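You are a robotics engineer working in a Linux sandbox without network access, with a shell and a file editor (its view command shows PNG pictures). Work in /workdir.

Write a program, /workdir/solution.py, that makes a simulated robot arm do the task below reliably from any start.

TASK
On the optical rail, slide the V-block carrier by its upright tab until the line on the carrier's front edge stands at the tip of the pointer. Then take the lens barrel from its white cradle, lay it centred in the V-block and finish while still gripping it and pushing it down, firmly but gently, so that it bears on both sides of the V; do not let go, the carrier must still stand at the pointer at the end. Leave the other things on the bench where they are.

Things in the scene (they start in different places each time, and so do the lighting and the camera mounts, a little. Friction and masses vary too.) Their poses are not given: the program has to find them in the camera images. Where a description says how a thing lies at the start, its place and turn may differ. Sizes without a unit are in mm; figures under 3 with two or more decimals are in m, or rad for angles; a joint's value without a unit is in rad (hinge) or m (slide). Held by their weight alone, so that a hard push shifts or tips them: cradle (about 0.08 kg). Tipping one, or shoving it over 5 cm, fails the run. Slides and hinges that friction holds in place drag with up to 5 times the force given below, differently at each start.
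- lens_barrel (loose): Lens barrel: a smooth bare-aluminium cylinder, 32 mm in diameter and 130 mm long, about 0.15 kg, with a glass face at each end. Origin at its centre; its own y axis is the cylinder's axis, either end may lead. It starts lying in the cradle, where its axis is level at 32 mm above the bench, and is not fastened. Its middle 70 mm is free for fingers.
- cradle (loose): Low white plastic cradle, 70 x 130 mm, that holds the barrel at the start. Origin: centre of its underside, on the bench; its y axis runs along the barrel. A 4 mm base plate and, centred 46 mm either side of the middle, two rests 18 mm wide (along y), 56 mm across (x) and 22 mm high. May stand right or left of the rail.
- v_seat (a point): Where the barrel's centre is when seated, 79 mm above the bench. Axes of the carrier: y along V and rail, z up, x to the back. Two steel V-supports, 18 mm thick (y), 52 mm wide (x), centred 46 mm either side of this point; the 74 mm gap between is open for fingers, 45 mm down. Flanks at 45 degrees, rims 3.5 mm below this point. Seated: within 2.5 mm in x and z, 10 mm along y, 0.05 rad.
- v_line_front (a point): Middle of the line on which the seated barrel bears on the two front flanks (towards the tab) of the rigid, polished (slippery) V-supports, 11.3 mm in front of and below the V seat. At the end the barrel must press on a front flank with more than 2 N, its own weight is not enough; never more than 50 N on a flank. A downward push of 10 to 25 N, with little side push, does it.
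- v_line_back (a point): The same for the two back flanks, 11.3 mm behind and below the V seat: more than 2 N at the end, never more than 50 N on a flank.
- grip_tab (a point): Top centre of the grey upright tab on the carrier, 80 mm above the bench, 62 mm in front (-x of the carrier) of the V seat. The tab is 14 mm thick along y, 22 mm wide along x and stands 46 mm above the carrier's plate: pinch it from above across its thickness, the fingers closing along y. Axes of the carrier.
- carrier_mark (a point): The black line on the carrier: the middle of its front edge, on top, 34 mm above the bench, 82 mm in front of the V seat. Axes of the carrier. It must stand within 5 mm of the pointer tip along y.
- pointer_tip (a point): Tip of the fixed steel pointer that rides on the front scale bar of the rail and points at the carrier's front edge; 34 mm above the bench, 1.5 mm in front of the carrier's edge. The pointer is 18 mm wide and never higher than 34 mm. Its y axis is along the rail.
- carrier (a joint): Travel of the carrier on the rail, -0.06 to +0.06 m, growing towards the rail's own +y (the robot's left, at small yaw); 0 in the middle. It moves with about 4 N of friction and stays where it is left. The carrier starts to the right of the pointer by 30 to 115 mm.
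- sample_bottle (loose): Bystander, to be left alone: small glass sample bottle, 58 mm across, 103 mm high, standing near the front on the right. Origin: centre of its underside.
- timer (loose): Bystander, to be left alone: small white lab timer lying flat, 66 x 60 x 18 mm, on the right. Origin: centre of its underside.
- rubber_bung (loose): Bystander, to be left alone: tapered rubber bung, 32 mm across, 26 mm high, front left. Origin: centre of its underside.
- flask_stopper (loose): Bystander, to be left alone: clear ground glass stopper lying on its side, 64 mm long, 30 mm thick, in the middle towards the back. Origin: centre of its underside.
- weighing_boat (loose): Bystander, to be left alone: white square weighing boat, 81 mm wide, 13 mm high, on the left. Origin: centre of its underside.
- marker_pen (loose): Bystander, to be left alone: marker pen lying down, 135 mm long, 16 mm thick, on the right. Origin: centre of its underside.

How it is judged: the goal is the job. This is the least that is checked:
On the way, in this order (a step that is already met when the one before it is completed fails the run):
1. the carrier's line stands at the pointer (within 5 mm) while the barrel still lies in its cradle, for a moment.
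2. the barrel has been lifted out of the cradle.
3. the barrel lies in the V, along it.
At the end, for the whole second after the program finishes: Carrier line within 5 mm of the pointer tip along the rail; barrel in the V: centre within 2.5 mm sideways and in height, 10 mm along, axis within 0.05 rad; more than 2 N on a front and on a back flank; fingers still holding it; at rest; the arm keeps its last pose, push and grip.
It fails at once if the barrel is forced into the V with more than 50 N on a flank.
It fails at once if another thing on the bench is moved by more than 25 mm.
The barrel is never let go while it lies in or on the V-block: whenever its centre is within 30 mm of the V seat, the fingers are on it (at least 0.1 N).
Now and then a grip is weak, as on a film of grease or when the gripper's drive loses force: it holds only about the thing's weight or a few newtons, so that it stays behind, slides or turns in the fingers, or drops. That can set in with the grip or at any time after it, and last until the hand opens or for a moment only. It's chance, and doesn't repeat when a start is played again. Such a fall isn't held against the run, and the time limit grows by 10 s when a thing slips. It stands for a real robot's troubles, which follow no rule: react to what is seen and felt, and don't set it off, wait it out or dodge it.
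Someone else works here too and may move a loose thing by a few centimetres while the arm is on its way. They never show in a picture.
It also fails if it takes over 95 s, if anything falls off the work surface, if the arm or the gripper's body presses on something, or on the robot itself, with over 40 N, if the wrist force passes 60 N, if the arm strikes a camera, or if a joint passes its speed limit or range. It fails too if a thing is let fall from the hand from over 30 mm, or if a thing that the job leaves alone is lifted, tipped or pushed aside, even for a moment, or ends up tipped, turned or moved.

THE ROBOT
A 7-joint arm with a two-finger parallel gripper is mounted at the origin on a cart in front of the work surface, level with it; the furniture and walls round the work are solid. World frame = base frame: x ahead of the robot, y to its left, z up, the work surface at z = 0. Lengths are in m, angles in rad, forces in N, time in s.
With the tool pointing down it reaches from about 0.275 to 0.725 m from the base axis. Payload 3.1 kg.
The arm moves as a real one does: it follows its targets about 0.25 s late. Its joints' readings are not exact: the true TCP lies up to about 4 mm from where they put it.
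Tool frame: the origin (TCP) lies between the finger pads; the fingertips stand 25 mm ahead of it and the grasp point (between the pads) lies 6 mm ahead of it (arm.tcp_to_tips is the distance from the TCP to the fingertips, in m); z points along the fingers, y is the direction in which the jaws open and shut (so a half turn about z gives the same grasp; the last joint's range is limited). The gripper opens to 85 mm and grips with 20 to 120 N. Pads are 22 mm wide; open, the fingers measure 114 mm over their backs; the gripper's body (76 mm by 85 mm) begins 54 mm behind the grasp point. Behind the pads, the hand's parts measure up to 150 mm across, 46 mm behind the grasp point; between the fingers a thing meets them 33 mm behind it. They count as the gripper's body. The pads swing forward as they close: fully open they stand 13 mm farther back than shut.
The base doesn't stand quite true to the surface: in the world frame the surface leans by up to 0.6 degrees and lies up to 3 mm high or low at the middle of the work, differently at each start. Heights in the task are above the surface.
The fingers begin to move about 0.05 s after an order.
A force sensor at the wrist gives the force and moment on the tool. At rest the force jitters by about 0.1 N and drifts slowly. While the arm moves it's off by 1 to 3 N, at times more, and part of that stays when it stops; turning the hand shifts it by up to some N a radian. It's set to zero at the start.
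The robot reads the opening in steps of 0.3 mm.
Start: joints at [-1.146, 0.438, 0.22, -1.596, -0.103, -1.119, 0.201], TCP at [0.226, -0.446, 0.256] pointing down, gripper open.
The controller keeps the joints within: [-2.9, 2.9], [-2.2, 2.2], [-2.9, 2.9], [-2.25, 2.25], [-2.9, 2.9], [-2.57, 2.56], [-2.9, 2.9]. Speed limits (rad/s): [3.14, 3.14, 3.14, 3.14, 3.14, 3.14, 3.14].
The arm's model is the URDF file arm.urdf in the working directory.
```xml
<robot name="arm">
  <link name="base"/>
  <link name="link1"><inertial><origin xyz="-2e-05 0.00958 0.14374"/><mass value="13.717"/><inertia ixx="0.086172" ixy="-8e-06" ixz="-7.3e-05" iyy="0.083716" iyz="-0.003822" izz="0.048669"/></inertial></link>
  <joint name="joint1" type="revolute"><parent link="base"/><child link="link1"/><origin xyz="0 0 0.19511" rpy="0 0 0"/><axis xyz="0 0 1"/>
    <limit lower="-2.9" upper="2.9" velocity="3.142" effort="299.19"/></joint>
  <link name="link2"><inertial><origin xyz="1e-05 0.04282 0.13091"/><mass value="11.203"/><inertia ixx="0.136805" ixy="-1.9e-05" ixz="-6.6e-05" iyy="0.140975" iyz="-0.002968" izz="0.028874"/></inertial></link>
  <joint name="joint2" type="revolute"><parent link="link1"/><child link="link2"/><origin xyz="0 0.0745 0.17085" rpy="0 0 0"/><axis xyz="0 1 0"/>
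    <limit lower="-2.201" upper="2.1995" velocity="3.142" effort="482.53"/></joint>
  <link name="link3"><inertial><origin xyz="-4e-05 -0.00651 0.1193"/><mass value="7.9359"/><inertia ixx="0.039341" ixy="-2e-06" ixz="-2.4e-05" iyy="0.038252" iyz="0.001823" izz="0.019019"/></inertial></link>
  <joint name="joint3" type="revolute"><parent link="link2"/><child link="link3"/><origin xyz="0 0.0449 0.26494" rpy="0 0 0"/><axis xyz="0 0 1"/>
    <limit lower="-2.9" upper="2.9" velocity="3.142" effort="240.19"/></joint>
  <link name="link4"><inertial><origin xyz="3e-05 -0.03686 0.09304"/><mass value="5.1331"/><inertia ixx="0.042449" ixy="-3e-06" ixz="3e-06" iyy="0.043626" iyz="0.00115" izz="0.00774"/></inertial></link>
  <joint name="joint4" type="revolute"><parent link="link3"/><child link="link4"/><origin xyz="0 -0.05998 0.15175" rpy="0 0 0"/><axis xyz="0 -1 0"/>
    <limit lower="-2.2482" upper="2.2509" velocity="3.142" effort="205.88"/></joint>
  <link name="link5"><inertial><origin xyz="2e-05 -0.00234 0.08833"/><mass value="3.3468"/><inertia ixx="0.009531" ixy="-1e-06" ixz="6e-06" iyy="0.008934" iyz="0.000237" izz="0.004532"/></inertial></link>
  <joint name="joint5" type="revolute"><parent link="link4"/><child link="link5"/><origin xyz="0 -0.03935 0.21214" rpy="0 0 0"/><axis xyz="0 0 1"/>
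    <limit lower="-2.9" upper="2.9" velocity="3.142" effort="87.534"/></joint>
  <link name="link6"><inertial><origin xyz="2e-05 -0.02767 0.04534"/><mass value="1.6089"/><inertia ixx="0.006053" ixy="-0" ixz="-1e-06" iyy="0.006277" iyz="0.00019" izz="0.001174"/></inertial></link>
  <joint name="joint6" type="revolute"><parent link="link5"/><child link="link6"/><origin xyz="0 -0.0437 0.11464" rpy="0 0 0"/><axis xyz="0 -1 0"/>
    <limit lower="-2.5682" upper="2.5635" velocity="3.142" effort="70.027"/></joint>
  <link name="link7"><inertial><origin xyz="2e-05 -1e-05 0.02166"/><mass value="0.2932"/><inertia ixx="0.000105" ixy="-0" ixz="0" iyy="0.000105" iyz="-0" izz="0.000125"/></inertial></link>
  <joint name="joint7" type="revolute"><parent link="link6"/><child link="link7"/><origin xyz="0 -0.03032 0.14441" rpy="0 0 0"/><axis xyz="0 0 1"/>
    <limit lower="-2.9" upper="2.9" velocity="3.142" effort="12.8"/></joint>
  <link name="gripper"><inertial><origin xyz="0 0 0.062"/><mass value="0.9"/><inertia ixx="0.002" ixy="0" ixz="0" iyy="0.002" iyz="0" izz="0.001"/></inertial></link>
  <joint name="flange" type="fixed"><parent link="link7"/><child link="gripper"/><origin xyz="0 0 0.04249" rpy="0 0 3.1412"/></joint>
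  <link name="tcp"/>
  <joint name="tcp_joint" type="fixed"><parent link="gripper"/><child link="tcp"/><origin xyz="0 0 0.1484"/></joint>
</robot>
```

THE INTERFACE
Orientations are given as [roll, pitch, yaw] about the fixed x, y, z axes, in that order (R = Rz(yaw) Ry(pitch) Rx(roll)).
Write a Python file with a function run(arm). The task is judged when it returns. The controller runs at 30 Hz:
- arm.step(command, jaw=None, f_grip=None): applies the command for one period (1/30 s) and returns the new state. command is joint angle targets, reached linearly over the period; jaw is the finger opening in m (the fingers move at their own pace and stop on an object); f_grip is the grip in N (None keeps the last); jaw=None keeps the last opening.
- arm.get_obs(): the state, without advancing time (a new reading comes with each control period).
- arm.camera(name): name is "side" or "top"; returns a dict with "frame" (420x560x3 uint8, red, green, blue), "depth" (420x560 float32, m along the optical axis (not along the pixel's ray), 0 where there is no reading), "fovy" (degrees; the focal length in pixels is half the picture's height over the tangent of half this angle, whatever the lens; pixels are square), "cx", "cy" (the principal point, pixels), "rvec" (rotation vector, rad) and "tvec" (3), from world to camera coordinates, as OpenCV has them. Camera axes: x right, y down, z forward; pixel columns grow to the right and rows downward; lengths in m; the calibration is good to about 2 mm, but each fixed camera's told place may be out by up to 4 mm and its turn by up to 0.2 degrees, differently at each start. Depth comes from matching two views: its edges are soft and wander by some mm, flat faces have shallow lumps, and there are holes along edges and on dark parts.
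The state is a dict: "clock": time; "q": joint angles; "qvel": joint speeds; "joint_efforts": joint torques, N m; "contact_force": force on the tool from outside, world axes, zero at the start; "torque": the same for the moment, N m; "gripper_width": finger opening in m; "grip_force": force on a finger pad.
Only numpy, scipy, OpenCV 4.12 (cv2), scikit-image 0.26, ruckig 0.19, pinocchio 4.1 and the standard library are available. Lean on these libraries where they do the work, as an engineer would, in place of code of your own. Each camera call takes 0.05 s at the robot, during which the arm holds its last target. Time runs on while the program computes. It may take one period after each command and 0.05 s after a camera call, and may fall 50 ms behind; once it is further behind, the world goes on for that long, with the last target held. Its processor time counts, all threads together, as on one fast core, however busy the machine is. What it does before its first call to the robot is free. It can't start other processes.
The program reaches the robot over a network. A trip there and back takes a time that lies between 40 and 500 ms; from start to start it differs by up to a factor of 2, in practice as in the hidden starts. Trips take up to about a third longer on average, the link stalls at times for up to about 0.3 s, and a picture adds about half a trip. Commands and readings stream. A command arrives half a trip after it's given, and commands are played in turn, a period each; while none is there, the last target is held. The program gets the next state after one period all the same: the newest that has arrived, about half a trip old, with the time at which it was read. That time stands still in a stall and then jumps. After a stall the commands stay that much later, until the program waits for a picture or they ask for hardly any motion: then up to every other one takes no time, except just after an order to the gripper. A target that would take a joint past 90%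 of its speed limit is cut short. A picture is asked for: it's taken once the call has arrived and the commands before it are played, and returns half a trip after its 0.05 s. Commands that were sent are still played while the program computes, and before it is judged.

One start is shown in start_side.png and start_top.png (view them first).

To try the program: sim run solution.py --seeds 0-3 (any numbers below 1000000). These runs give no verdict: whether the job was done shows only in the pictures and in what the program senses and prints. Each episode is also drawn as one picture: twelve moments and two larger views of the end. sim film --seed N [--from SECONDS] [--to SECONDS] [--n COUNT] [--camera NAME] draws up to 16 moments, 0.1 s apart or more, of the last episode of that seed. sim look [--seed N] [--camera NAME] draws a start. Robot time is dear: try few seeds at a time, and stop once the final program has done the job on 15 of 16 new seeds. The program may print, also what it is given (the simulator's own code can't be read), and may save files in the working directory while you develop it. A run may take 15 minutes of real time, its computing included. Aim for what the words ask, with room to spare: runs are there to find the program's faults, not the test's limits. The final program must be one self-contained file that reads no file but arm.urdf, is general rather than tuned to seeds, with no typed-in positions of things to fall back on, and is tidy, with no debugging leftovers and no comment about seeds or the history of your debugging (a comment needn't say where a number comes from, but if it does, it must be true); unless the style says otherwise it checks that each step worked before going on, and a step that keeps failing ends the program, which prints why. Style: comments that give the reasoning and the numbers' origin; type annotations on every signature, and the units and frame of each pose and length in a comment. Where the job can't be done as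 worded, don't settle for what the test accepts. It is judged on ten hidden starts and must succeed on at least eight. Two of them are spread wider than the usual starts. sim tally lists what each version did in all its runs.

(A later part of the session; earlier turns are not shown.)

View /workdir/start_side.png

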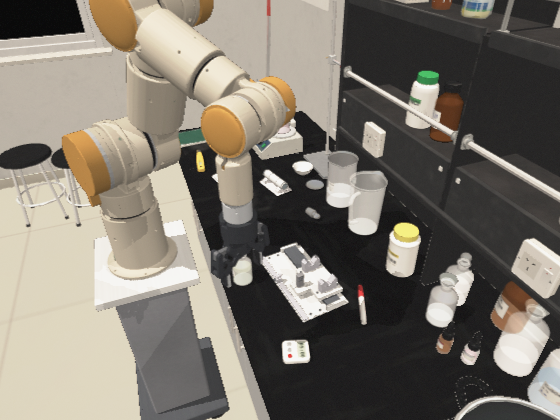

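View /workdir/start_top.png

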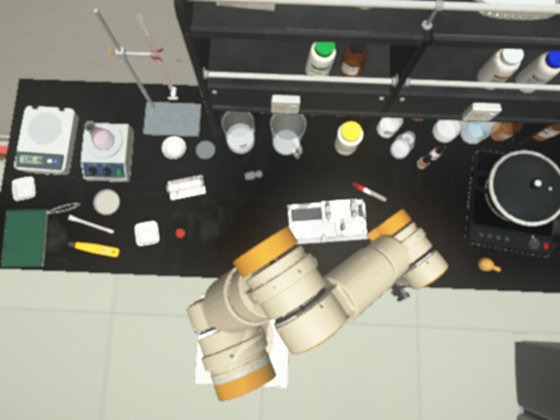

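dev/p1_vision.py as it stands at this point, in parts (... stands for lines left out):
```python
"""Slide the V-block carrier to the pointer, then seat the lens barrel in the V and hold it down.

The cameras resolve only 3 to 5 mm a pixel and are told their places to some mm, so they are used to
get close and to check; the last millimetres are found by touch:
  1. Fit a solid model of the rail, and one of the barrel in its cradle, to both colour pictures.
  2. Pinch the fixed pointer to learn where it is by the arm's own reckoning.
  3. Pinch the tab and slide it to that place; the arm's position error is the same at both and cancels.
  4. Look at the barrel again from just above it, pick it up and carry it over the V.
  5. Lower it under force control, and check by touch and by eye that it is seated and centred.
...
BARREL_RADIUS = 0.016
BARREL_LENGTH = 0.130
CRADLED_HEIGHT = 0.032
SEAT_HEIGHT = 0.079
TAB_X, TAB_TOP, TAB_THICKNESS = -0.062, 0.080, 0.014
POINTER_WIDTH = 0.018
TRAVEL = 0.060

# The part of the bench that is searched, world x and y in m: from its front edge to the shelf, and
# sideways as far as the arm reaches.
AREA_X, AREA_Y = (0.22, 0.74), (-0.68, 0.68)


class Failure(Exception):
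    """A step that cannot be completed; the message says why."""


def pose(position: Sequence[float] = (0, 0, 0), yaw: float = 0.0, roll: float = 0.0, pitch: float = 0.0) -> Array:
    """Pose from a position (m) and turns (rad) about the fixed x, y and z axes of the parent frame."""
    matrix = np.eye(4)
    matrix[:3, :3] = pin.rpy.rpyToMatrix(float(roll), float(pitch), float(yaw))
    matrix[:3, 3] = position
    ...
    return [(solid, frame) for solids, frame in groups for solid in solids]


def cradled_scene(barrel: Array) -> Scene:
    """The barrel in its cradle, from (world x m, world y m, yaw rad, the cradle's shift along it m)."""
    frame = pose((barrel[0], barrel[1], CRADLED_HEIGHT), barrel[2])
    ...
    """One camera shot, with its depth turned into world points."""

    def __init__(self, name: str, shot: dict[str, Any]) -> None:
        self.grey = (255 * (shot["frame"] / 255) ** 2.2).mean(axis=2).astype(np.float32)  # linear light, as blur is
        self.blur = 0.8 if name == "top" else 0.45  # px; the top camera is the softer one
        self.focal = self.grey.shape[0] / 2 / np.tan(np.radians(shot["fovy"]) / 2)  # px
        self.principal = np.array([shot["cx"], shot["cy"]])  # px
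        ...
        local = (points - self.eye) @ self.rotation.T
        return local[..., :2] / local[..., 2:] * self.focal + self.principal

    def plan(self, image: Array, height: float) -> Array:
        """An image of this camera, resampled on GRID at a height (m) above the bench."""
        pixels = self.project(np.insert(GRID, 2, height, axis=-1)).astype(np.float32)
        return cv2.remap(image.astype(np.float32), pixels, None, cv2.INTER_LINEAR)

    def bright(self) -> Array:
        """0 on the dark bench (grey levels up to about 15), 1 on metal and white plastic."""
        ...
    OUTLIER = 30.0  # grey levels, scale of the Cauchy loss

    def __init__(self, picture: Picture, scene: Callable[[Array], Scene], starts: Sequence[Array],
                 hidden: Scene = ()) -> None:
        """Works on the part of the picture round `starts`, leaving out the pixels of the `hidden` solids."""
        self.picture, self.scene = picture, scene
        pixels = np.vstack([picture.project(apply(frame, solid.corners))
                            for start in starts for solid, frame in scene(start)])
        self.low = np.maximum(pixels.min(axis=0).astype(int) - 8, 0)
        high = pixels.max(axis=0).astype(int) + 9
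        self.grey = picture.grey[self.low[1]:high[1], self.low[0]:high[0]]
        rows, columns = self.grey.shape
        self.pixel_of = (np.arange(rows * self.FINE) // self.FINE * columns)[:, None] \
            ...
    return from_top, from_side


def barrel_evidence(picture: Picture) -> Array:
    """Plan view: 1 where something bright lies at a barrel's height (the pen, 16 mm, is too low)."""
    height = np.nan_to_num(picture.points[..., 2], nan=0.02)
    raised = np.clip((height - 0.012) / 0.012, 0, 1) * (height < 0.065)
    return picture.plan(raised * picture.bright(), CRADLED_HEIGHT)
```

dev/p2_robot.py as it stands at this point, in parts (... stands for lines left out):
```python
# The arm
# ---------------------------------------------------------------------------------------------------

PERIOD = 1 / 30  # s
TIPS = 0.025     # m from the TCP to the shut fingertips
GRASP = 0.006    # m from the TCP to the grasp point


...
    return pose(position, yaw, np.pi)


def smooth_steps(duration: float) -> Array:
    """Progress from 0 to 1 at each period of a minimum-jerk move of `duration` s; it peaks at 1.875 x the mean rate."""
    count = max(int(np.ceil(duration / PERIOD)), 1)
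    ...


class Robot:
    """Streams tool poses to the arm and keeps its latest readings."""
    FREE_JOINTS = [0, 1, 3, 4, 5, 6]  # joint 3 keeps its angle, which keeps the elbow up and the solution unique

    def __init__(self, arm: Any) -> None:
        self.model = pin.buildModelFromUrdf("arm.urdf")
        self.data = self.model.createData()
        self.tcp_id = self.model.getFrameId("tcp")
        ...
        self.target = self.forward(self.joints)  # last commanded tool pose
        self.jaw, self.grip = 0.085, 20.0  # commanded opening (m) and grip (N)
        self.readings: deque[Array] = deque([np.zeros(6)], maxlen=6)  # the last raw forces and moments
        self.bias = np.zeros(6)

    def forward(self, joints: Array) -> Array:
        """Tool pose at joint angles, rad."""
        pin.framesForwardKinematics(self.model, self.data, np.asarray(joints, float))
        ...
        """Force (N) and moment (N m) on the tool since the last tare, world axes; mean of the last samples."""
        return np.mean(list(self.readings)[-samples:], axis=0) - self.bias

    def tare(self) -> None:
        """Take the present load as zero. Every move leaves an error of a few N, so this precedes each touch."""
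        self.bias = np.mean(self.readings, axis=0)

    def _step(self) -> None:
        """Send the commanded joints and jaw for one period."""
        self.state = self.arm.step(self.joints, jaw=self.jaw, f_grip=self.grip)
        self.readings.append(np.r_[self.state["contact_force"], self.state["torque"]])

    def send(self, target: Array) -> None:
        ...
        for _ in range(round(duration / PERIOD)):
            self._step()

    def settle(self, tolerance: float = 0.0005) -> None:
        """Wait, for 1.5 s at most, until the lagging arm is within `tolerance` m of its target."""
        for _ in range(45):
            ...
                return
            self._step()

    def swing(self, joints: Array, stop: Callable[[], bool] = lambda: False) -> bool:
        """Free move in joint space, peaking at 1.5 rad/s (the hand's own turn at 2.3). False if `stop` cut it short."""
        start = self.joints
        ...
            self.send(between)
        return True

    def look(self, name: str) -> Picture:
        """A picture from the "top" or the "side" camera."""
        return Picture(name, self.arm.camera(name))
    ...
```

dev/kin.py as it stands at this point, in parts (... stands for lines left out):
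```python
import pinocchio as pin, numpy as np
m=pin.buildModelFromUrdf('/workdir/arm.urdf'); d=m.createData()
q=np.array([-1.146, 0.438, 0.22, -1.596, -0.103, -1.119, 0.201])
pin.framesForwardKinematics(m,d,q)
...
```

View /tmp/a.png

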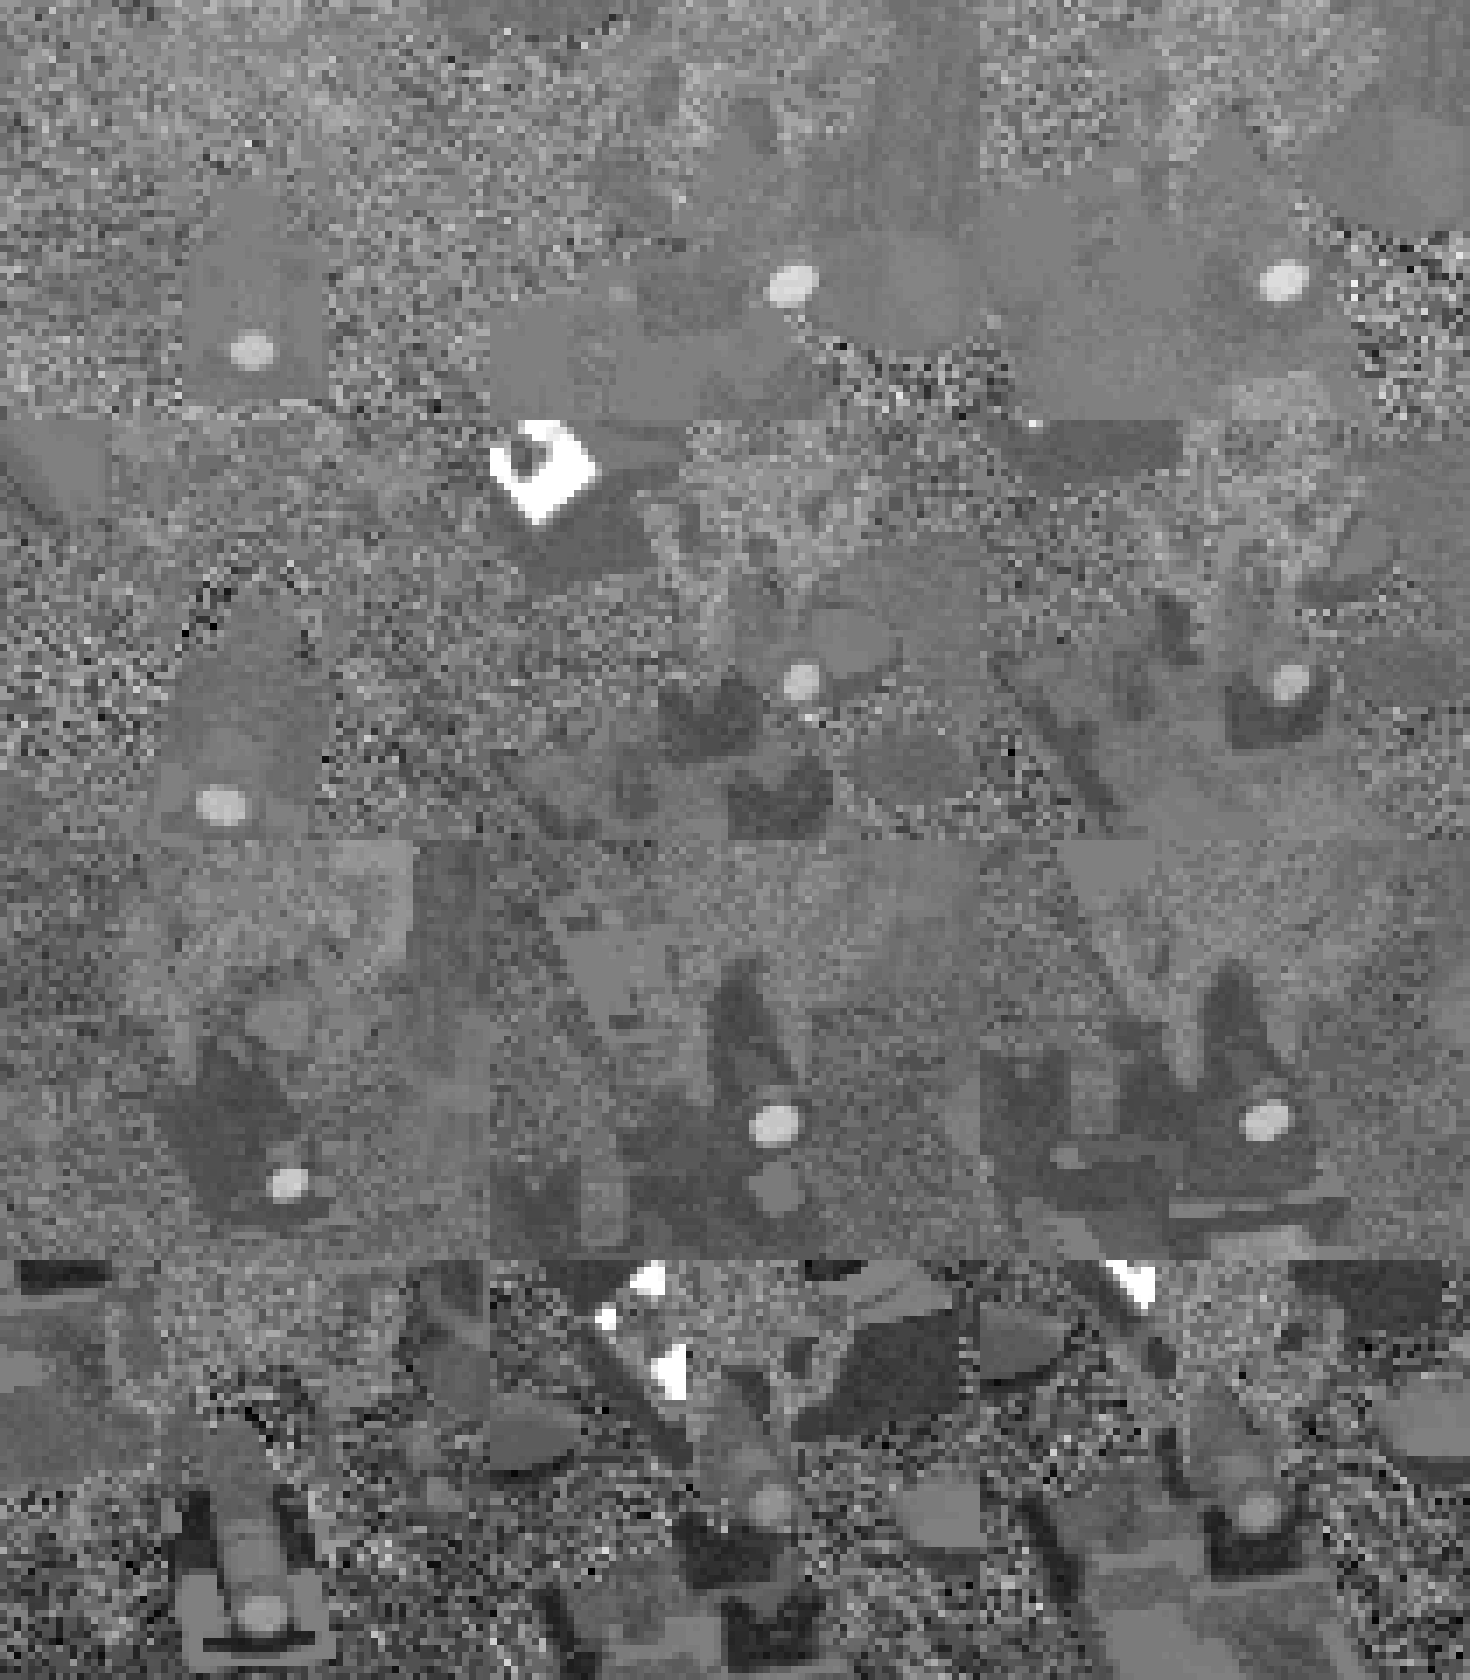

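```bash
cd /workdir/dev; python - <<'E'
s=open('p1_vision.py').read()
s=s.replace('''"""Slide the V-block''','''"""Slide the V-block''')
s=s.replace('''  2. Pinch the fixed pointer to learn where it is by the arm's own reckoning.
  3. Pinch the tab and slide it to that place; the arm's position error is the same at both and cancels.''','''  2. Touch the fixed pointer with a finger, to learn where it is by the arm's own reckoning.
  3. Pinch the tab and slide it to that place; the arm's position error is nearly the same at both.''')
s=s.replace('''class Failure(Exception):
    """A step that cannot be completed; the message says why."""
''','''class Failure(Exception):
    """The job cannot go on; the message says why."""


class Mishap(Failure):
    """A step went wrong in a way that a fresh look and another try may mend."""
''')
s=s.replace('''SEAT_HEIGHT = 0.079
''','''SEAT_HEIGHT = 0.079
SUPPORT_Y = 0.046
''')
s=s.replace('''TRAVEL = 0.060
''','''TRAVEL = 0.060
TIPS = 0.025   # from the TCP to the shut fingertips
GRASP = 0.006  # from the TCP to the grasp point
''')
s=s.replace('''def cradled_scene(''','''def hand_scene(tool: Array, opening: float) -> Scene:
    """A generous outline of the hand at a tool pose and finger opening (m), to mask what it hides."""
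    pad = opening * 500  # mm from the middle
    finger = np.array([(pad - 2, -14), (0, -27), (0, -90), (72, -90), (72, -42), (pad + 22, -12), (pad + 15, 27),
                       (pad - 2, 27)])
    solids = prism(finger, 0, -18, 18), prism(finger[::-1] * [-1, 1], 0, -18, 18), box(-40, 40, -44, 44, -250, -46)
    return [(solid, tool) for solid in solids]


def cradled_scene(''')
s=s.replace('''        self.grey = (255 * (shot["frame"] / 255) ** 2.2).mean(axis=2).astype(np.float32)  # linear light, as blur is
''','''        self.colour = shot["frame"].astype(np.float32)
        self.grey = (255 * (self.colour / 255) ** 2.2).mean(axis=2)  # linear light, in which edges blur evenly
''')
s=s.replace('''    def plan(self, image: Array, height: float) -> Array:
        """An image of this camera, resampled on GRID at a height (m) above the bench."""
        pixels = self.project(np.insert(GRID, 2, height, axis=-1)).astype(np.float32)
        return cv2.remap(image.astype(np.float32), pixels, None, cv2.INTER_LINEAR)
''','''    def sample(self, image: Array, points: Array) -> Array:
        """The values of an image of this camera where it shows a list or a grid of world points, m."""
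        pixels = self.project(points).astype(np.float32).reshape(len(points), -1, 2)
        return cv2.remap(image.astype(np.float32), pixels, None, cv2.INTER_LINEAR).reshape(points.shape[:-1])

    def plan(self, image: Array, height: float) -> Array:
        """An image of this camera, resampled on GRID at a height (m) above the bench."""
        return self.sample(image, np.insert(GRID, 2, height, axis=-1))
''')
s=s.replace('''                 hidden: Scene = ()) -> None:
        """Works on the part of the picture round `starts`, leaving out the pixels of the `hidden` solids."""''','''                 hidden: Scene = (), ceiling: float = 255.0) -> None:
        """Works on the part of the picture round `starts`, leaving out the pixels of the `hidden` solids.

        Greys above `ceiling` count as white; a low one wipes out the shadows that fall on white things.
        """''')
s=s.replace("self.grey = picture.grey[self.low[1]:high[1], self.low[0]:high[0]]","self.grey = np.minimum(picture.grey[self.low[1]:high[1], self.low[0]:high[0]] * (255 / ceiling), 255)")
a=s.index("def barrel_evidence")
s=s[:a]+'''def barrel_evidence(picture: Picture) -> Array:
    """Plan view: 1 where something bright lies at a barrel's height (the pen, 16 mm thick, is too low)."""
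    height = np.nan_to_num(picture.points[..., 2], nan=0.02)
    raised = np.clip((height - 0.012) / 0.012, 0, 1) * (height < 0.065)
    return picture.plan(raised * picture.bright(), CRADLED_HEIGHT)


BARREL_PLAN = (2 * BARREL_RADIUS, BARREL_LENGTH)  # m
BARREL_CONTRAST = 0.5  # in find_rectangle; the cradled barrel gives about 0.8
BARREL_STEPS = (0.001, 0.0015, 0.02, 0)  # difference steps for cradled_scene


def track_barrel(side: Picture, expected: Array, hidden: Scene = ()) -> Array:
    """The cradled barrel (see cradled_scene) in the side camera, within 80 mm of where it is expected."""
    near = np.linalg.norm(GRID - expected[:2], axis=-1) < 0.08
    contrast, found = find_rectangle(barrel_evidence(side), BARREL_PLAN, expected[2] + np.arange(-0.6, 0.61, 0.05),
                                     near)
    if contrast < BARREL_CONTRAST:
        raise Mishap("the side camera does not see the barrel where it was")
    # Seen at a slant, the depth search is up to 25 mm out along the line of sight.
    sight = (found[:2] - side.eye[:2]) / np.linalg.norm(found[:2] - side.eye[:2])
    starts = [np.r_[found[:2] + shift * sight, found[2], expected[3]] for shift in np.arange(-0.03, 0.031, 0.005)]
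    fit = ModelFit(side, cradled_scene, [expected, *starts], hidden, ceiling=80)
    return fit.best([fit.refine(start, BARREL_STEPS, 10) for start in (expected, fit.best(starts))])


@dataclass
class Barrel:
    """The barrel lying at rest."""
    centre: Array          # world by the top camera, m
    yaw: float             # rad; at 0 its axis is along world y
    cradled: Array | None  # parameters of cradled_scene, or None if it is not properly in the cradle


def locate_barrel(top: Picture, side: Picture, rail: Array, earlier: Picture) -> Barrel:
    """Find the barrel in its cradle or, after a drop, on the bench or the rail.

    `earlier` is a top picture that shows the rail as it is now, but bare.
    """
    yaws = np.arange(-np.pi / 2, np.pi / 2, 0.07)
    on_rail = apply(np.linalg.inv(rail_frame(rail)), np.insert(GRID, 2, 0, axis=-1))
    bed = RAIL_BED[0].corners
    beyond = np.maximum(bed.min(axis=0) - on_rail, on_rail - bed.max(axis=0))[..., :2].max(axis=-1)  # m
    evidence = (barrel_evidence(top) + barrel_evidence(side)) / 2
    contrast, found = find_rectangle(evidence, BARREL_PLAN, yaws, beyond > 0)
    if contrast < BARREL_CONTRAST:
        rise = np.nan_to_num(top.points[..., 2] - earlier.points[..., 2], nan=0.01)
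        contrast, found = find_rectangle(top.plan(np.clip(rise / 0.02, 0, 1), CRADLED_HEIGHT), BARREL_PLAN, yaws,
                                         beyond < 0.05)
        if contrast < BARREL_CONTRAST:
            raise Mishap("the barrel is not to be seen")
    frame = pose((found[0], found[1], CRADLED_HEIGHT), found[2])
    along = np.linspace(-0.045, 0.045, 19)[:, None] * Y

    # The cradle's white plate shows on both sides of a barrel that lies in it.
    flanks = [top.sample(top.bright(), apply(frame, along + (x, 0, -0.028))).mean() for x in (-0.027, 0.027)]
    if min(flanks) > 0.7 and contrast > 0 and beyond[tuple(np.argwhere((GRID == found[:2]).all(axis=-1))[0])] > 0:
        start = np.append(found, 0)
        fit = ModelFit(top, cradled_scene, [start])
        fitted = fit.refine(fit.refine(start, BARREL_STEPS, 12), (*BARREL_STEPS[:3], 0.0015), 8)
        if np.linalg.norm(fitted[:2] - found[:2]) < 0.02 and abs(fitted[2] - found[2]) < 0.15:
            return Barrel(np.append(fitted[:2], CRADLED_HEIGHT), fitted[2], fitted)

    # Otherwise depth must do. It blurs the crest, which reads about 10 mm above the axis rather than 16.
    crest = float(np.nanmedian(top.sample(top.points[..., 2], apply(frame, along))))
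    height = max(crest - 0.010, BARREL_RADIUS)
    sight = frame[:3, 3] - top.eye
    return Barrel(top.eye + sight * (height - top.eye[2]) / sight[2], found[2], None)


def held_level(side: Picture, expected: Array) -> bool:
    """Whether the half of the barrel that faces the side camera is about where its expected pose puts it."""
    x, y, z = np.moveaxis(apply(np.linalg.inv(expected), side.points), -1, 0)
    half = (np.abs(x) < 0.02) & (y > -0.065) & (y < -0.035) & (np.abs(z) < 0.045)
    return bool(half.sum() >= 5 and -0.018 < np.median(z[half]) < 0.030)  # level, it reads about +10 mm


def seated_offset(side: Picture, seat: Array) -> float | None:
    """How far (m) along the V the seated barrel is from a seat pose, or None if that cannot be seen.

    The hand's shadow spoils the greys here, but the glass end face is greener than the metal in any light.
    """
    red, green = side.colour[..., 0], side.colour[..., 1]
    tint = (green - red) / (green + red + 40)
    blobs = cv2.GaussianBlur(tint, (0, 0), 1.8) - cv2.GaussianBlur(tint, (0, 0), 4.0)  # the face is 6 to 8 px across
    offsets = np.arange(-0.035, 0.0351, 0.0005)
    response = side.sample(blobs, apply(seat, (offsets - BARREL_LENGTH / 2)[:, None] * Y))
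    if response.max() < 0.004:
        return None
    return float(np.average(offsets, weights=np.maximum(response - 0.7 * response.max(), 0)))


def clearance(points: Array, tool: Array, opening: float) -> float:
    """The gap (m) between world points (m) and the hand at a tool pose and opening (m), or its straight way there."""
    x, y, z = apply(np.linalg.inv(tool), points).T
    behind = TIPS - z
    half_y = np.interp(behind, (0.035, 0.060), (opening / 2 + 0.016, 0.072))
    half_x = np.interp(behind, (0.060, 0.073), (0.020, 0.038))
    gaps = np.sort(np.max([np.abs(x) - half_x, np.abs(y) - half_y, -behind], axis=0))
    return float(gaps[3]) if len(gaps) > 3 else np.inf  # the nearest few may be stray depth pixels
'''
s=s.replace('''    if contrast < BARREL_CONTRAST:
        rise =''','''    off_rail = contrast >= BARREL_CONTRAST
    if not off_rail:
        rise =''').replace("    if min(flanks) > 0.7 and contrast > 0 and beyond[tuple(np.argwhere((GRID == found[:2]).all(axis=-1))[0])] > 0:","    if off_rail and min(flanks) > 0.7:").replace("    on_rail = apply","    local = apply").replace("- on_rail, on_rail -","- local, local -")
open('p1_vision.py','w').write(s)

s=open('p2_robot.py').read()
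s=s.replace('''PERIOD = 1 / 30  # s
TIPS = 0.025     # m from the TCP to the shut fingertips
GRASP = 0.006    # m from the TCP to the grasp point
''','''PERIOD = 1 / 30      # s
SWING_HEIGHT = 0.24  # m, of the TCP; the beakers at the back of the bench stand about 0.19 m high
''')
s=s.replace('''    """Streams tool poses to the arm and keeps its latest readings."""''','''    """Streams tool poses to the arm and keeps its latest readings.

    In contact the arm is stiff (roughly 10 N for 1 mm of target), its joints stick, and it answers about
    0.4 s late. So it meets things at 6 to 12 mm/s, and goes by its readings, not its targets, while it touches.
    """''')
s=s.replace('''        self.bias = np.zeros(6)
''','''        self.bias = np.zeros(6)
        self.fresh = True  # False while the link stalls and the readings stand still
''')
s=s.replace('''        self.state = self.arm.step(self.joints, jaw=self.jaw, f_grip=self.grip)
''','''        before = self.state["clock"]
        self.state = self.arm.step(self.joints, jaw=self.jaw, f_grip=self.grip)
        self.fresh = self.state["clock"] > before
''')
s=s.replace('''    def tare(self) -> None:
        """Take the present load as zero. Every move leaves an error of a few N, so this precedes each touch."""
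''','''    def tare(self) -> None:
        """Come to rest and take the load as zero. Moves leave an error of a few N, so this precedes each touch."""
        self.settle(0.001)
        self.wait(self.readings.maxlen * PERIOD)
''')
s=s.replace("def settle(self, tolerance: float = 0.0005)","def settle(self, tolerance: float)")
a=s.index("    def swing(");b=s.index("    def move(")
s=s[:a]+'''    def swing(self, joints: Array) -> None:
        """Rise clear of the bench, then move to joint angles (rad), peaking at 1.5 rad/s (the last joint at 2.3)."""
        if self.target[2, 3] < SWING_HEIGHT - 0.01:
            self.move(at_height(self.target, SWING_HEIGHT), 0.3)
        start = self.joints
        for progress in smooth_steps(max(np.max(1.875 * np.abs(joints - start) / ([1.5] * 6 + [2.3])), 0.8)):
            self.joints = start + progress * (joints - start)
            self._step()
        self.target = self.forward(self.joints)

    def travel(self, goal: Array) -> None:
        """Swing to above a tool pose, and come down to it."""
        seed = self.home.copy()
        seed[0] = np.arctan2(goal[1, 3], goal[0, 3])
        seed[6] = seed[0] - np.arctan2(goal[1, 0], goal[0, 0])
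        self.swing(self.inverse(at_height(goal, SWING_HEIGHT), seed))
        self.move(goal, 0.28)

'''+s[b:]
s=s.replace('''    def look(self''','''    def creep(self, goal: Array, speed: float, limit: float) -> bool:
        """Go straight to a tool pose at `speed` m/s. False if `limit` N was met; the arm then stays where it is."""
        way = goal[:3, 3] - self.target[:3, 3]
        count = int(np.ceil(np.linalg.norm(way) / speed / PERIOD))
        while np.linalg.norm(self.wrench()[:3]) < limit:
            if count == 0:
                return True
            count -= self.fresh
            self.send(shifted(self.target, way / np.linalg.norm(way) * speed * PERIOD * self.fresh))
        self.halt()
        return False

    def halt(self) -> None:
        """Drop the lead that the target has over the arm."""
        self.send(shifted(self.target, self.tcp[:3, 3] - self.target[:3, 3]))

    def close(self, opening: float, speed: float, stop: Callable[[], bool] = lambda: False) -> bool:
        """Close the fingers to `opening` m at `speed` m/s. False if `stop` cut it short."""
        while self.jaw > opening:
            if stop():
                return False
            self.jaw = max(opening, self.jaw - speed * PERIOD * self.fresh)
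            self._step()
        return True

    def open(self, opening: float) -> None:
        """Open the fingers to `opening` m, and wait until they have."""
        self.jaw = opening
        for _ in range(45):
            if self.width > opening - 0.002:
                return
            self._step()
        raise Failure("the fingers do not open")

    def look(self''')
s=s.replace('''def smooth_steps''','''def at_height(frame: Array, height: float) -> Array:
    """A pose moved straight up or down to a world height, m."""
    return shifted(frame, (height - frame[2, 3]) * Z)


def smooth_steps''')
s=s.replace('''        way = goal[:3, 3] - self.target[:3, 3]
        count = int(np.ceil(np.linalg.norm(way) / speed / PERIOD))
        while np.linalg.norm(self.wrench()[:3]) < limit:
            if count == 0:
                return True
            count -= self.fresh
            self.send(shifted(self.target, way / np.linalg.norm(way) * speed * PERIOD * self.fresh))
        self.halt()
        return False
''','''        way = goal[:3, 3] - self.target[:3, 3]
        count = max(int(np.ceil(np.linalg.norm(way) / speed / PERIOD)), 1)
        done = 0
        while np.linalg.norm(self.wrench()[:3]) < limit:
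            if done == count + round(linger / PERIOD):
                return True
            done += bool(self.fresh)
            self.send(shifted(goal, way * (min(done / count, 1) - 1)))
        self.halt()
        return False
''').replace('''    def creep(self, goal: Array, speed: float, limit: float) -> bool:
        """Go straight to a tool pose at `speed` m/s. False if `limit` N was met; the arm then stays where it is."""''','''    def creep(self, goal: Array, speed: float, limit: float, linger: float = 0.0) -> bool:
        """Shift straight to a tool pose at `speed` m/s, and keep watch for `linger` s while the arm catches up.

        False if it met a force of `limit` N; the arm then stays where it is.
        """''')
open('p2_robot.py','w').write(s)
E
cat > p3_task.py <<'E'


# ---------------------------------------------------------------------------------------------------
# The job
# ---------------------------------------------------------------------------------------------------

TRIES = 4
TIME_LIMIT = 95.0         # s
CARRIER_TOLERANCE = 0.0025  # m, half of what the task allows
BARREL_TOLERANCE = 0.004  # m along the V, of the 10 mm that the task allows
FEEL_OPENING = 0.050      # m; leaves 16 mm either side of the pointer for the cameras' and the arm's errors
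CARRY_HEIGHT = 0.16       # m, of the TCP; the barrel passes 35 mm above the sample bottle
LIGHT_GRIP = 20.0         # N
FIRM_GRIP = 45.0          # N; holds the push, yet lets the V turn a tilted barrel level between the pads
PUSH = 18.0               # N, in the middle of the 10 to 25 N that the task asks for
SENSOR_HEIGHT = 0.19      # m from the grasp point up to the point about which the wrist reads moments (measured)


class Job:
    """The steps of the task, and what has been learnt about the bench."""

    def __init__(self, robot: Robot) -> None:
        self.robot = robot
        self.top, self.side = self.survey()
        self.bare_rail = self.top  # the last top picture before a pick
        self.rail, self.rail_from_side = locate_rail(self.top, self.side)
        self.pointer = float(self.rail[4])  # rail y, m
        self.cradle: Array | None = None  # tool pose at which the barrel was taken from its cradle
        self.held = False  # whether the barrel has been gripped since bare_rail was taken

        # World offset (m) from where the top camera has things to where the arm finds them. Across the side
        # camera's line of sight the two cameras are equally good; along the rail, touch will improve on it.
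        sight = self.rail[:2] - self.side.eye[:2]
        across = np.array([sight[1], -sight[0], 0]) / np.linalg.norm(sight)
        self.offset = across * (across[:2] @ (self.rail_from_side - self.rail)[:2]) / 2
        self.axes = rail_frame(self.rail)[:3, :3]  # the rail's x, y and z as columns
        self.along = self.axes[:, 1]

    def survey(self) -> tuple[Picture, Picture]:
        """The top and the side picture, with the arm out of the way."""
        self.robot.stand_aside()
        return self.robot.look("top"), self.robot.look("side")

    def over_rail(self, x: float, y: float, z: float, turn: float = 0.0) -> Array:
        """Tool pose with the TCP at a point of the rail frame (m); at `turn` 0 rad the jaws close along the rail."""
        return hand_down(apply(rail_frame(self.rail), (x, y, z)) + self.offset, self.rail[2] + turn)

    def rail_y(self, point: Array) -> float:
        """Rail y (m) of a world point (m) given by the arm's readings."""
        return float((point - self.over_rail(0, 0, 0)[:3, 3]) @ self.along)

    def tall_things(self) -> Array:
        """World points (m) of the last survey that stand high enough to meet the wide part of the hand."""
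        points = np.vstack([self.top.points.reshape(-1, 3), self.side.points.reshape(-1, 3)])
        return points[(points[:, 2] > 0.06) & (points[:, 2] < 0.25) & (points[:, 0] > AREA_X[0])]

    # --- the carrier ---

    def feel(self, thickness: float) -> Array:
        """World position (m) of the middle of a thing between the fingers, `thickness` m along the rail.

        The fingers close until the first of them touches. The arm stands still, so 1.5 N is felt for sure.
        """
        robot = self.robot
        robot.grip = LIGHT_GRIP
        robot.tare()
        if robot.close(thickness - 0.006, 0.018,
                       lambda: abs(robot.wrench(1)[:3] @ self.along) > 1.5 or robot.state["grip_force"] > 1.0):
            raise Mishap("there was nothing between the fingers")
        side = np.sign(robot.wrench(1)[:3] @ self.along)
        return robot.tcp[:3, 3] + self.along * side * max(robot.width - thickness, 0) / 2

    def touch_pointer(self) -> Array | None:
        """World position (m) of the pointer's post by touch, or None if only the camera's word can be had."""
        robot = self.robot
        # The pads cover the post and keep 7 mm from the carrier's edge; the tips stay 6 mm above the scale bar.
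        goal = self.over_rail(-0.100, self.pointer, 0.017 + TIPS)
        points = self.tall_things()
        in_front = points[(points - goal[:3, 3]) @ self.axes[:, 0] < -0.01]
        if clearance(in_front, goal, FEEL_OPENING) < 0.008:
            print("No room for the hand at the pointer; going by the camera.")
            return None
        robot.jaw = FEEL_OPENING
        robot.travel(shifted(goal, 0.022 * Z))
        robot.tare()
        post = None
        try:
            if not robot.creep(goal, 0.012, 4.0, linger=0.3):
                if robot.target[2, 3] > goal[2, 3] + 0.007:
                    raise Mishap("a finger landed on something")
                robot.move(shifted(robot.target, 0.006 * Z), 0.03)
            post = self.feel(POINTER_WIDTH)
        except Mishap as mishap:
            print(f"At the pointer {mishap}; going by the camera.")
        robot.open(FEEL_OPENING)
        robot.move(at_height(robot.target, TAB_TOP + TIPS + 0.015), 0.2)
        return post

    def slide_carrier(self, post: Array | None = None) -> None:
        """Pinch the tab and slide the carrier to the pointer; `post` is the result of touch_pointer, if new."""
        robot = self.robot
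        goal = self.over_rail(TAB_X, self.rail[3], TAB_TOP - 0.018 + TIPS)
        above = shifted(goal, 0.030 * Z)
        robot.jaw = FEEL_OPENING
        if np.linalg.norm(robot.target[:2, 3] - goal[:2, 3]) < 0.2:
            robot.move(above, 0.2)
        else:
            robot.travel(above)
        try:
            robot.tare()
            if not robot.creep(goal, 0.025, 5.0, linger=0.3):
                raise Mishap("a finger landed on the tab")

            # The top camera places the carrier on the rail to about 1 mm, so the tab ties the arm to the rail.
            self.offset = self.offset + self.along * (self.rail_y(self.feel(TAB_THICKNESS)) - self.rail[3])
            if post is not None:
                self.pointer = self.rail_y(post)
            self.drag_tab()
        finally:
            robot.halt()
            robot.wait(0.2)
            robot.open(FEEL_OPENING)

    def drag_tab(self) -> None:
        """With the fingers at the tab, bring it to the pointer."""
        robot = self.robot

        def to_go() -> float:
            """Rail y (m) from the hand to the pointer."""
            return self.pointer - self.rail_y(robot.tcp[:3, 3])

        def jammed() -> bool:
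            """Well over the carrier's worst drag of 20 N, with the pads' friction on top."""
            return bool(np.linalg.norm(robot.wrench()[:3]) > 45)

        # The sticking joints take the hand a few mm off the straight line. Just nipped, the tab lets the pads
        # slip over it; clamped, it would load the wrist with 40 N and more.
        robot.grip = FIRM_GRIP
        robot.close(TAB_THICKNESS - 0.0002, 0.04)
        robot.wait(0.2)
        sense = np.sign(to_go())
        lead = self.pointer - self.rail_y(robot.target[:3, 3])
        if abs(lead) > 0.004:
            if not robot.move(shifted(robot.target, self.along * (lead - sense * 0.001)), 0.06, jammed):
                raise Mishap("the carrier jammed")

        # But a finger yields by up to 8 mm in so light a pinch, so the last stretch is done with a firm one.
        robot.wait(0.3)
        robot.close(TAB_THICKNESS - 0.008, 0.02)
        robot.wait(0.2)
        for _ in range(round(5.0 / PERIOD)):
            if sense * to_go() < 0.0006:
                return
            if jammed():
                break
            speed = np.clip(1.5 * abs(to_go()), 0.002, 0.006) * robot.fresh  # m/s
            robot.send(shifted(robot.target, self.along * sense * speed * PERIOD))
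        raise Mishap("the carrier stuck short of the pointer")

    def carrier_error(self) -> float:
        """Rail y (m) from the pointer to the carrier in the last survey; updates the carrier's place."""
        fit = ModelFit(self.top, rail_scene, [self.rail])
        self.rail = fit.refine(fit.scan(self.rail, 3, np.arange(-TRAVEL, TRAVEL + 0.001, 0.006)),
                               (0, 0, 0, 0.0012, 0), 8)
        return float(self.rail[3] - self.pointer)

    def align_carrier(self, post: Array | None = None) -> None:
        """Slide the carrier until the top camera agrees that it stands at the pointer."""
        for _ in range(TRIES):
            try:
                self.slide_carrier(post)
            except Mishap as mishap:
                print(f"Sliding the carrier: {mishap}.")
            post = None
            self.top, self.side = self.survey()
            error = self.carrier_error()
            print(f"The carrier stands {error * 1000:+.1f} mm from the pointer.")
            if abs(error) < CARRIER_TOLERANCE:
                self.bare_rail = self.top
                return
        raise Failure("the carrier could not be brought to the pointer")

    # --- the barrel ---

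    def holding(self) -> bool:
        """Whether the fingers are a barrel's width apart; they sink 2 mm into their pads."""
        return abs(self.robot.width - 2 * BARREL_RADIUS) < 0.006

    def check_held(self) -> None:
        """Raise a Mishap if the barrel has left the fingers."""
        if not self.holding():
            raise Mishap("the barrel is not in the fingers")

    def plan_grasp(self, barrel: Barrel) -> tuple[Array, float]:
        """Tool pose and finger opening (m) for a barrel. It is round, so the hand may lean away from a neighbour."""
        # On a flat surface the tips, 19 mm past the grasp point, have to stay above the barrel's underside.
        centre = barrel.centre + self.offset + (0.007 * Z if barrel.cradled is None else 0)
        points = self.tall_things()
        local = apply(np.linalg.inv(pose(centre, barrel.yaw)), points)
        points = points[np.hypot(local[:, 0], local[:, 2]) > 0.03]
        options = []
        for lean, opening in ((0, 0.064), (0, 0.052), (0.15, 0.052), (-0.15, 0.052), (0.3, 0.052), (-0.3, 0.052)):
            tool = pose(centre, barrel.yaw, pitch=lean) @ hand_down(GRASP * Z, np.pi / 2)
            gap = clearance(points, tool, opening)
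            if gap > 0.010:
                return tool, opening
            options.append((gap, tool, opening))
        return max(options, key=lambda option: option[0])[1:]

    def approach(self, barrel: Barrel) -> Array:
        """Bring the open hand to just above the barrel and return the tool pose to grip it in.

        Someone may move the cradle meanwhile, so the side camera looks again from there, under the hand.
        """
        robot = self.robot
        grasp, robot.jaw = self.plan_grasp(barrel)
        back_off = pose(-0.045 * Z)
        seen = None if barrel.cradled is None else track_barrel(self.side, barrel.cradled)
        robot.travel(grasp @ back_off)
        if seen is None:
            return grasp
        for _ in range(TRIES):
            robot.settle(0.002)
            now = track_barrel(robot.look("side"), seen, hand_scene(robot.tcp, robot.width))
            change = now - seen
            if np.linalg.norm(change[:2]) < 0.005 and abs(change[2]) < 0.05:
                return grasp
            print(f"The barrel has been moved by {np.linalg.norm(change[:2]) * 1000:.0f} mm.")
            seen, barrel = now, Barrel(barrel.centre + np.append(change[:2], 0), barrel.yaw + change[2], now)
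            grasp, robot.jaw = self.plan_grasp(barrel)
            robot.move(grasp @ back_off, 0.12)
        raise Mishap("the barrel does not stay put")

    def pick(self) -> None:
        """Find the barrel, grip it by its middle and lift it."""
        robot = self.robot
        barrel = locate_barrel(self.top, self.side, self.rail, self.bare_rail)
        grasp = self.approach(barrel)
        robot.tare()
        if not (robot.creep(grasp @ pose(-0.010 * Z), 0.025, 5.0) and robot.creep(grasp, 0.012, 5.0, linger=0.3)):
            # Near the goal it is only the ground. Closing swings the tips 5 mm forward, so make room for that.
            too_high = robot.target[2, 3] > grasp[2, 3] + 0.008
            robot.move(robot.target @ pose(-(0.03 if too_high else 0.006) * Z), 0.15)
            if too_high:
                raise Mishap("a finger landed on something beside the barrel")
        robot.grip = FIRM_GRIP
        robot.close(2 * BARREL_RADIUS - 0.006, 0.05)
        robot.jaw = 0.0
        robot.wait(0.4)
        self.check_held()
        if barrel.cradled is not None:
            self.cradle = grasp
        robot.move(at_height(robot.target, CARRY_HEIGHT), 0.16, lambda: not self.holding())
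        self.check_held()

    def press(self) -> None:
        """From first contact, let the barrel slide down into the V, until it bears evenly and is at rest.

        Caught on one flank it is pushed sideways with 0.6 of the push or more, and on one support it gives a
        moment of the push times 46 mm; both are steered to nothing. If the grip slips, the hand goes on down
        until the pads hold again or the barrel meets the palm; the gap in the V-block is deep enough for that.
        """
        robot = self.robot
        steady = 0.0  # s
        for _ in range(round(16.0 / PERIOD)):
            self.check_held()
            load = robot.wrench(3)
            force = load[:3] @ self.axes
            moment = load[3:] @ self.axes[:, 0] - SENSOR_HEIGHT * force[1]  # N m, about rail x at the barrel
            centred = abs(force[0]) < 0.2 * force[2]
            level = abs(moment) < 0.6 * SUPPORT_Y * force[2]
            if centred and level and abs(force[2] - PUSH) < 4.0:
                steady += PERIOD * robot.fresh
                if steady > 0.6:
                    return
                robot.wait(PERIOD)
                continue
            steady = 0.0
            gains = np.array([0 if centred else 0.00025, 0.0001, 0.00016])  # m/s per N
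            velocity = np.clip(gains * (force - PUSH * Z), -0.0025, 0.0025)
            target = shifted(robot.target, self.axes @ velocity * PERIOD * robot.fresh)
            if not level and force[2] > PUSH / 2:
                turn = np.sign(moment) * 0.02 * PERIOD * robot.fresh  # rad
                target[:3, :3] = pin.exp3(self.axes[:, 0] * turn) @ target[:3, :3]
            robot.send(target)
        raise Mishap("the barrel did not settle in the V")

    def set_down(self) -> None:
        """Lower the barrel, from 12 mm or less above the V, until it touches; then press it home."""
        if self.robot.creep(at_height(self.robot.target, SEAT_HEIGHT + GRASP - 0.022), 0.006, 2.5):
            self.check_held()
            raise Mishap("the barrel did not meet the V")
        self.press()

    def place(self) -> None:
        """Carry the barrel to the V, seat it, and see that it is centred and the carrier still in place."""
        robot = self.robot
        seat = self.over_rail(0, self.rail[3], SEAT_HEIGHT + GRASP, np.pi / 2)
        seen_rail = np.r_[self.rail_from_side[:3], self.rail[3], self.pointer]
        seen_seat = rail_frame(seen_rail) @ pose((0, self.rail[3], SEAT_HEIGHT))
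        robot.move(at_height(seat, CARRY_HEIGHT), 0.35, lambda: not self.holding())
        robot.settle(0.003)
        self.check_held()
        if not held_level(robot.look("side"), at_height(seen_seat, CARRY_HEIGHT - GRASP)):
            raise Mishap("the barrel has turned or slid in the fingers")

        # A barrel that has slipped may hang up to 35 mm lower, so the guard starts there.
        robot.move(shifted(seat, 0.035 * Z), 0.1)
        robot.tare()
        if robot.creep(shifted(seat, 0.009 * Z), 0.012, 2.5):
            self.set_down()
        else:
            self.press()

        for _ in range(TRIES):
            side = robot.look("side")
            fit = ModelFit(side, rail_scene, [seen_rail], hand_scene(robot.tcp, robot.width))
            moved = fit.refine(seen_rail, (0, 0, 0, 0.0015, 0), 6)[3] - seen_rail[3]
            if abs(moved) > 2 * CARRIER_TOLERANCE:
                raise Mishap(f"the carrier has moved by {moved * 1000:+.0f} mm")
            offset = seated_offset(side, seen_seat)
            if offset is None or abs(offset) < BARREL_TOLERANCE:
                self.press()
                print("The barrel's end is not to be seen; it is centred by reckoning." if offset is None else
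                      f"The barrel lies {offset * 1000:+.1f} mm from the middle of the V-block.")
                return
            print(f"The barrel lies {offset * 1000:+.1f} mm off; lifting it to centre it.")
            goal = shifted(robot.target, -offset * self.along)
            if abs(self.rail_y(goal[:3, 3]) - self.rail[3]) > 0.020:  # the pads meet the supports at 26 mm
                raise Mishap("the barrel is held too far from its middle")
            height = robot.tcp[2, 3] + 0.007
            robot.move(at_height(robot.target, height), 0.02)
            robot.settle(0.002)
            robot.move(at_height(goal, height), 0.03)
            robot.tare()
            self.set_down()
        raise Mishap("the barrel could not be centred")

    def put_back(self) -> None:
        """Lay a barrel that is still held back in its cradle; in the V it must never be let go."""
        robot = self.robot
        if self.cradle is None or robot.state["clock"] > TIME_LIMIT - 40:
            raise Failure("there is no time or no place to grip the barrel afresh")
        robot.move(at_height(robot.target, CARRY_HEIGHT), 0.16)
        robot.move(at_height(self.cradle, CARRY_HEIGHT), 0.35, lambda: not self.holding())
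        if self.holding():
            robot.move(shifted(self.cradle, 0.06 * Z), 0.15)
            robot.grip = LIGHT_GRIP  # a tilted barrel then turns level as it lands
            robot.tare()
            robot.creep(self.cradle, 0.015, 7.0, linger=0.3)

    def seat_barrel(self) -> None:
        """Pick and place, starting afresh after a slip or a drop."""
        robot = self.robot
        for _ in range(TRIES):
            try:
                self.pick()
                self.place()
                return
            except Mishap as mishap:
                print(f"Starting afresh: {mishap}.")
            if robot.jaw == 0 and self.holding():
                self.put_back()
            robot.open(max(robot.jaw, FEEL_OPENING))
            self.top, self.side = self.survey()
            if abs(self.carrier_error()) > CARRIER_TOLERANCE + 0.001:
                self.align_carrier()
        raise Failure(f"the barrel was not seated in {TRIES} tries")


def run(arm: Any) -> None:
    """Do the job, or print why it could not be done."""
    robot = Robot(arm)
    try:
        job = Job(robot)
        job.align_carrier(job.touch_pointer())
        job.seat_barrel()
    except Failure as failure:
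        print(f"Stopped: {failure}.")
        return
    force = robot.wrench(6)[:3] @ job.axes
    print(f"Done: pushing down with {force[2]:.1f} N and sideways with {force[0]:+.1f} N.")
E
sed -i '/self.held = False/d' p3_task.py
cat p1_vision.py p2_robot.py p3_task.py > sol.py
cat > t3.py <<'E'
from sol import *
import pickle,sys,time
np.set_printoptions(precision=1,suppress=True,linewidth=160)
m=pin.buildModelFromUrdf('/workdir/arm.urdf');d=m.createData()
def fk(q): pin.framesForwardKinematics(m,d,q);return d.oMf[m.getFrameId('tcp')].homogeneous.copy()
rng=np.random.default_rng(0)
for f in sys.argv[1:]:
    log,pics=pickle.load(open(f,'rb'));P=[(Picture(n,c),fk(log[i-1][3]['q'])) for n,i,c in pics]
    a,b=locate_rail(P[2][0],P[3][0]);B=locate_barrel(P[2][0],P[3][0],a,P[2][0]);print(f,B.cradled*1000)
    x=track_barrel(P[3][0],B.cradled);print('  side',(x-B.cradled)*1000)
    for k in range(4):
        e=x+np.r_[rng.uniform(-.04,.04,2),rng.uniform(-.3,.3),0]*(k>0);t=time.process_time()
        print('   hover',(track_barrel(P[4][0],e,hand_scene(P[4][1],.064))-x)*1000,round(time.process_time()-t,2))
    seat=rail_frame(b)@pose((0,a[3],SEAT_HEIGHT));print('  seated',seated_offset(P[7][0],seat),'expect',a[4]-a[3],'level',held_level(P[6][0],at_height(seat,.139)))
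    X_,Y_,Z_=np.moveaxis(apply(np.linalg.inv(at_height(seat,.139)),P[6][0].points),-1,0);h=(abs(X_)<.02)&(Y_>-.065)&(Y_<-.035)&(abs(Z_)<.045);print('   ',h.sum(),np.median(Z_[h]))
    fr=pose(B.centre,B.yaw);print('  crest',np.nanmedian(P[2][0].sample(P[2][0].points[...,2],apply(fr,np.linspace(-.045,.045,19)[:,None]*Y))))
    r=b.copy();r[3]=a[3];fit=ModelFit(P[7][0],rail_scene,[r],hand_scene(P[7][1],.031));print('  carrier',(fit.refine(r,(0,0,0,.0015,0),6)-r)[3]*1000)
E
OMP_NUM_THREADS=1 python t3.py ../data/r7560168.pkl ../data/r6959884.pkl ../data/r1705722.pkl ../data/r6164408.pkl
```

```text
../data/r7560168.pkl [ 451.8   84.4 -350.5    3. ]
  side [-1.8  8.6 14.9  0. ]
   hover [-0.5 -0.3 -7.3  0. ] 0.1
   hover [-0.6 -0.5 -8.3  0. ] 0.12
   hover [-0.4  0.1 -8.4  0. ] 0.11
   hover [-0.4  0.  -6.7  0. ] 0.12
  seated -0.005252335907707034 expect 0.005991200281525475 level True
    80 0.009986157582242805
  crest 0.040508065
  carrier 2.04177603432611
../data/r6959884.pkl [ 498.  -208.1 -582.5   -0.1]
  side [-0.5  0.2  1.1  0. ]
   hover [ 0.8 -0.6 -7.7  0. ] 0.11
   hover [ 0.7 -0.6 -8.8  0. ] 0.14
   hover [ 0.8 -0.5 -6.1  0. ] 0.15
   hover [ 0.7 -0.6 -9.6  0. ] 0.13
  seated 0.003412326669956714 expect 0.007037831036699832 level True
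    36 0.001750931363995345
  crest 0.03855779
  carrier -0.6440840112381142
../data/r1705722.pkl [ 597.1   68.8 -141.7   -0.4]
  side [4.  3.4 5.7 0. ]
   hover [-0.   0.   5.8  0. ] 0.11
   hover [-0.2 -0.2  4.3  0. ] 0.14
   hover [-0.2 -0.2  4.6  0. ] 0.13
   hover [-0.2 -0.1  4.2  0. ] 0.13
  seated 0.004471540744911039 expect 0.007178827897127378 level True
    60 0.012705856172468555
  crest 0.0457706
  carrier -0.30844824695683976
../data/r6164408.pkl [ 523.9  -63.2 -292.     0. ]
  side [0.7 5.  4.  0. ]
   hover [ 0.  -0.4  2.9  0. ] 0.12
   hover [-1.5 -5.4  1.6  0. ] 0.13
   hover [-1.5 -5.4  1.7  0. ] 0.13
   hover [-1.5 -5.3  0.1  0. ] 0.15
  seated 0.00589318725202544 expect 0.00799392791583551 level True
    37 0.004835052952149477
  crest 0.04647079
  carrier 0.5902291801981387
```

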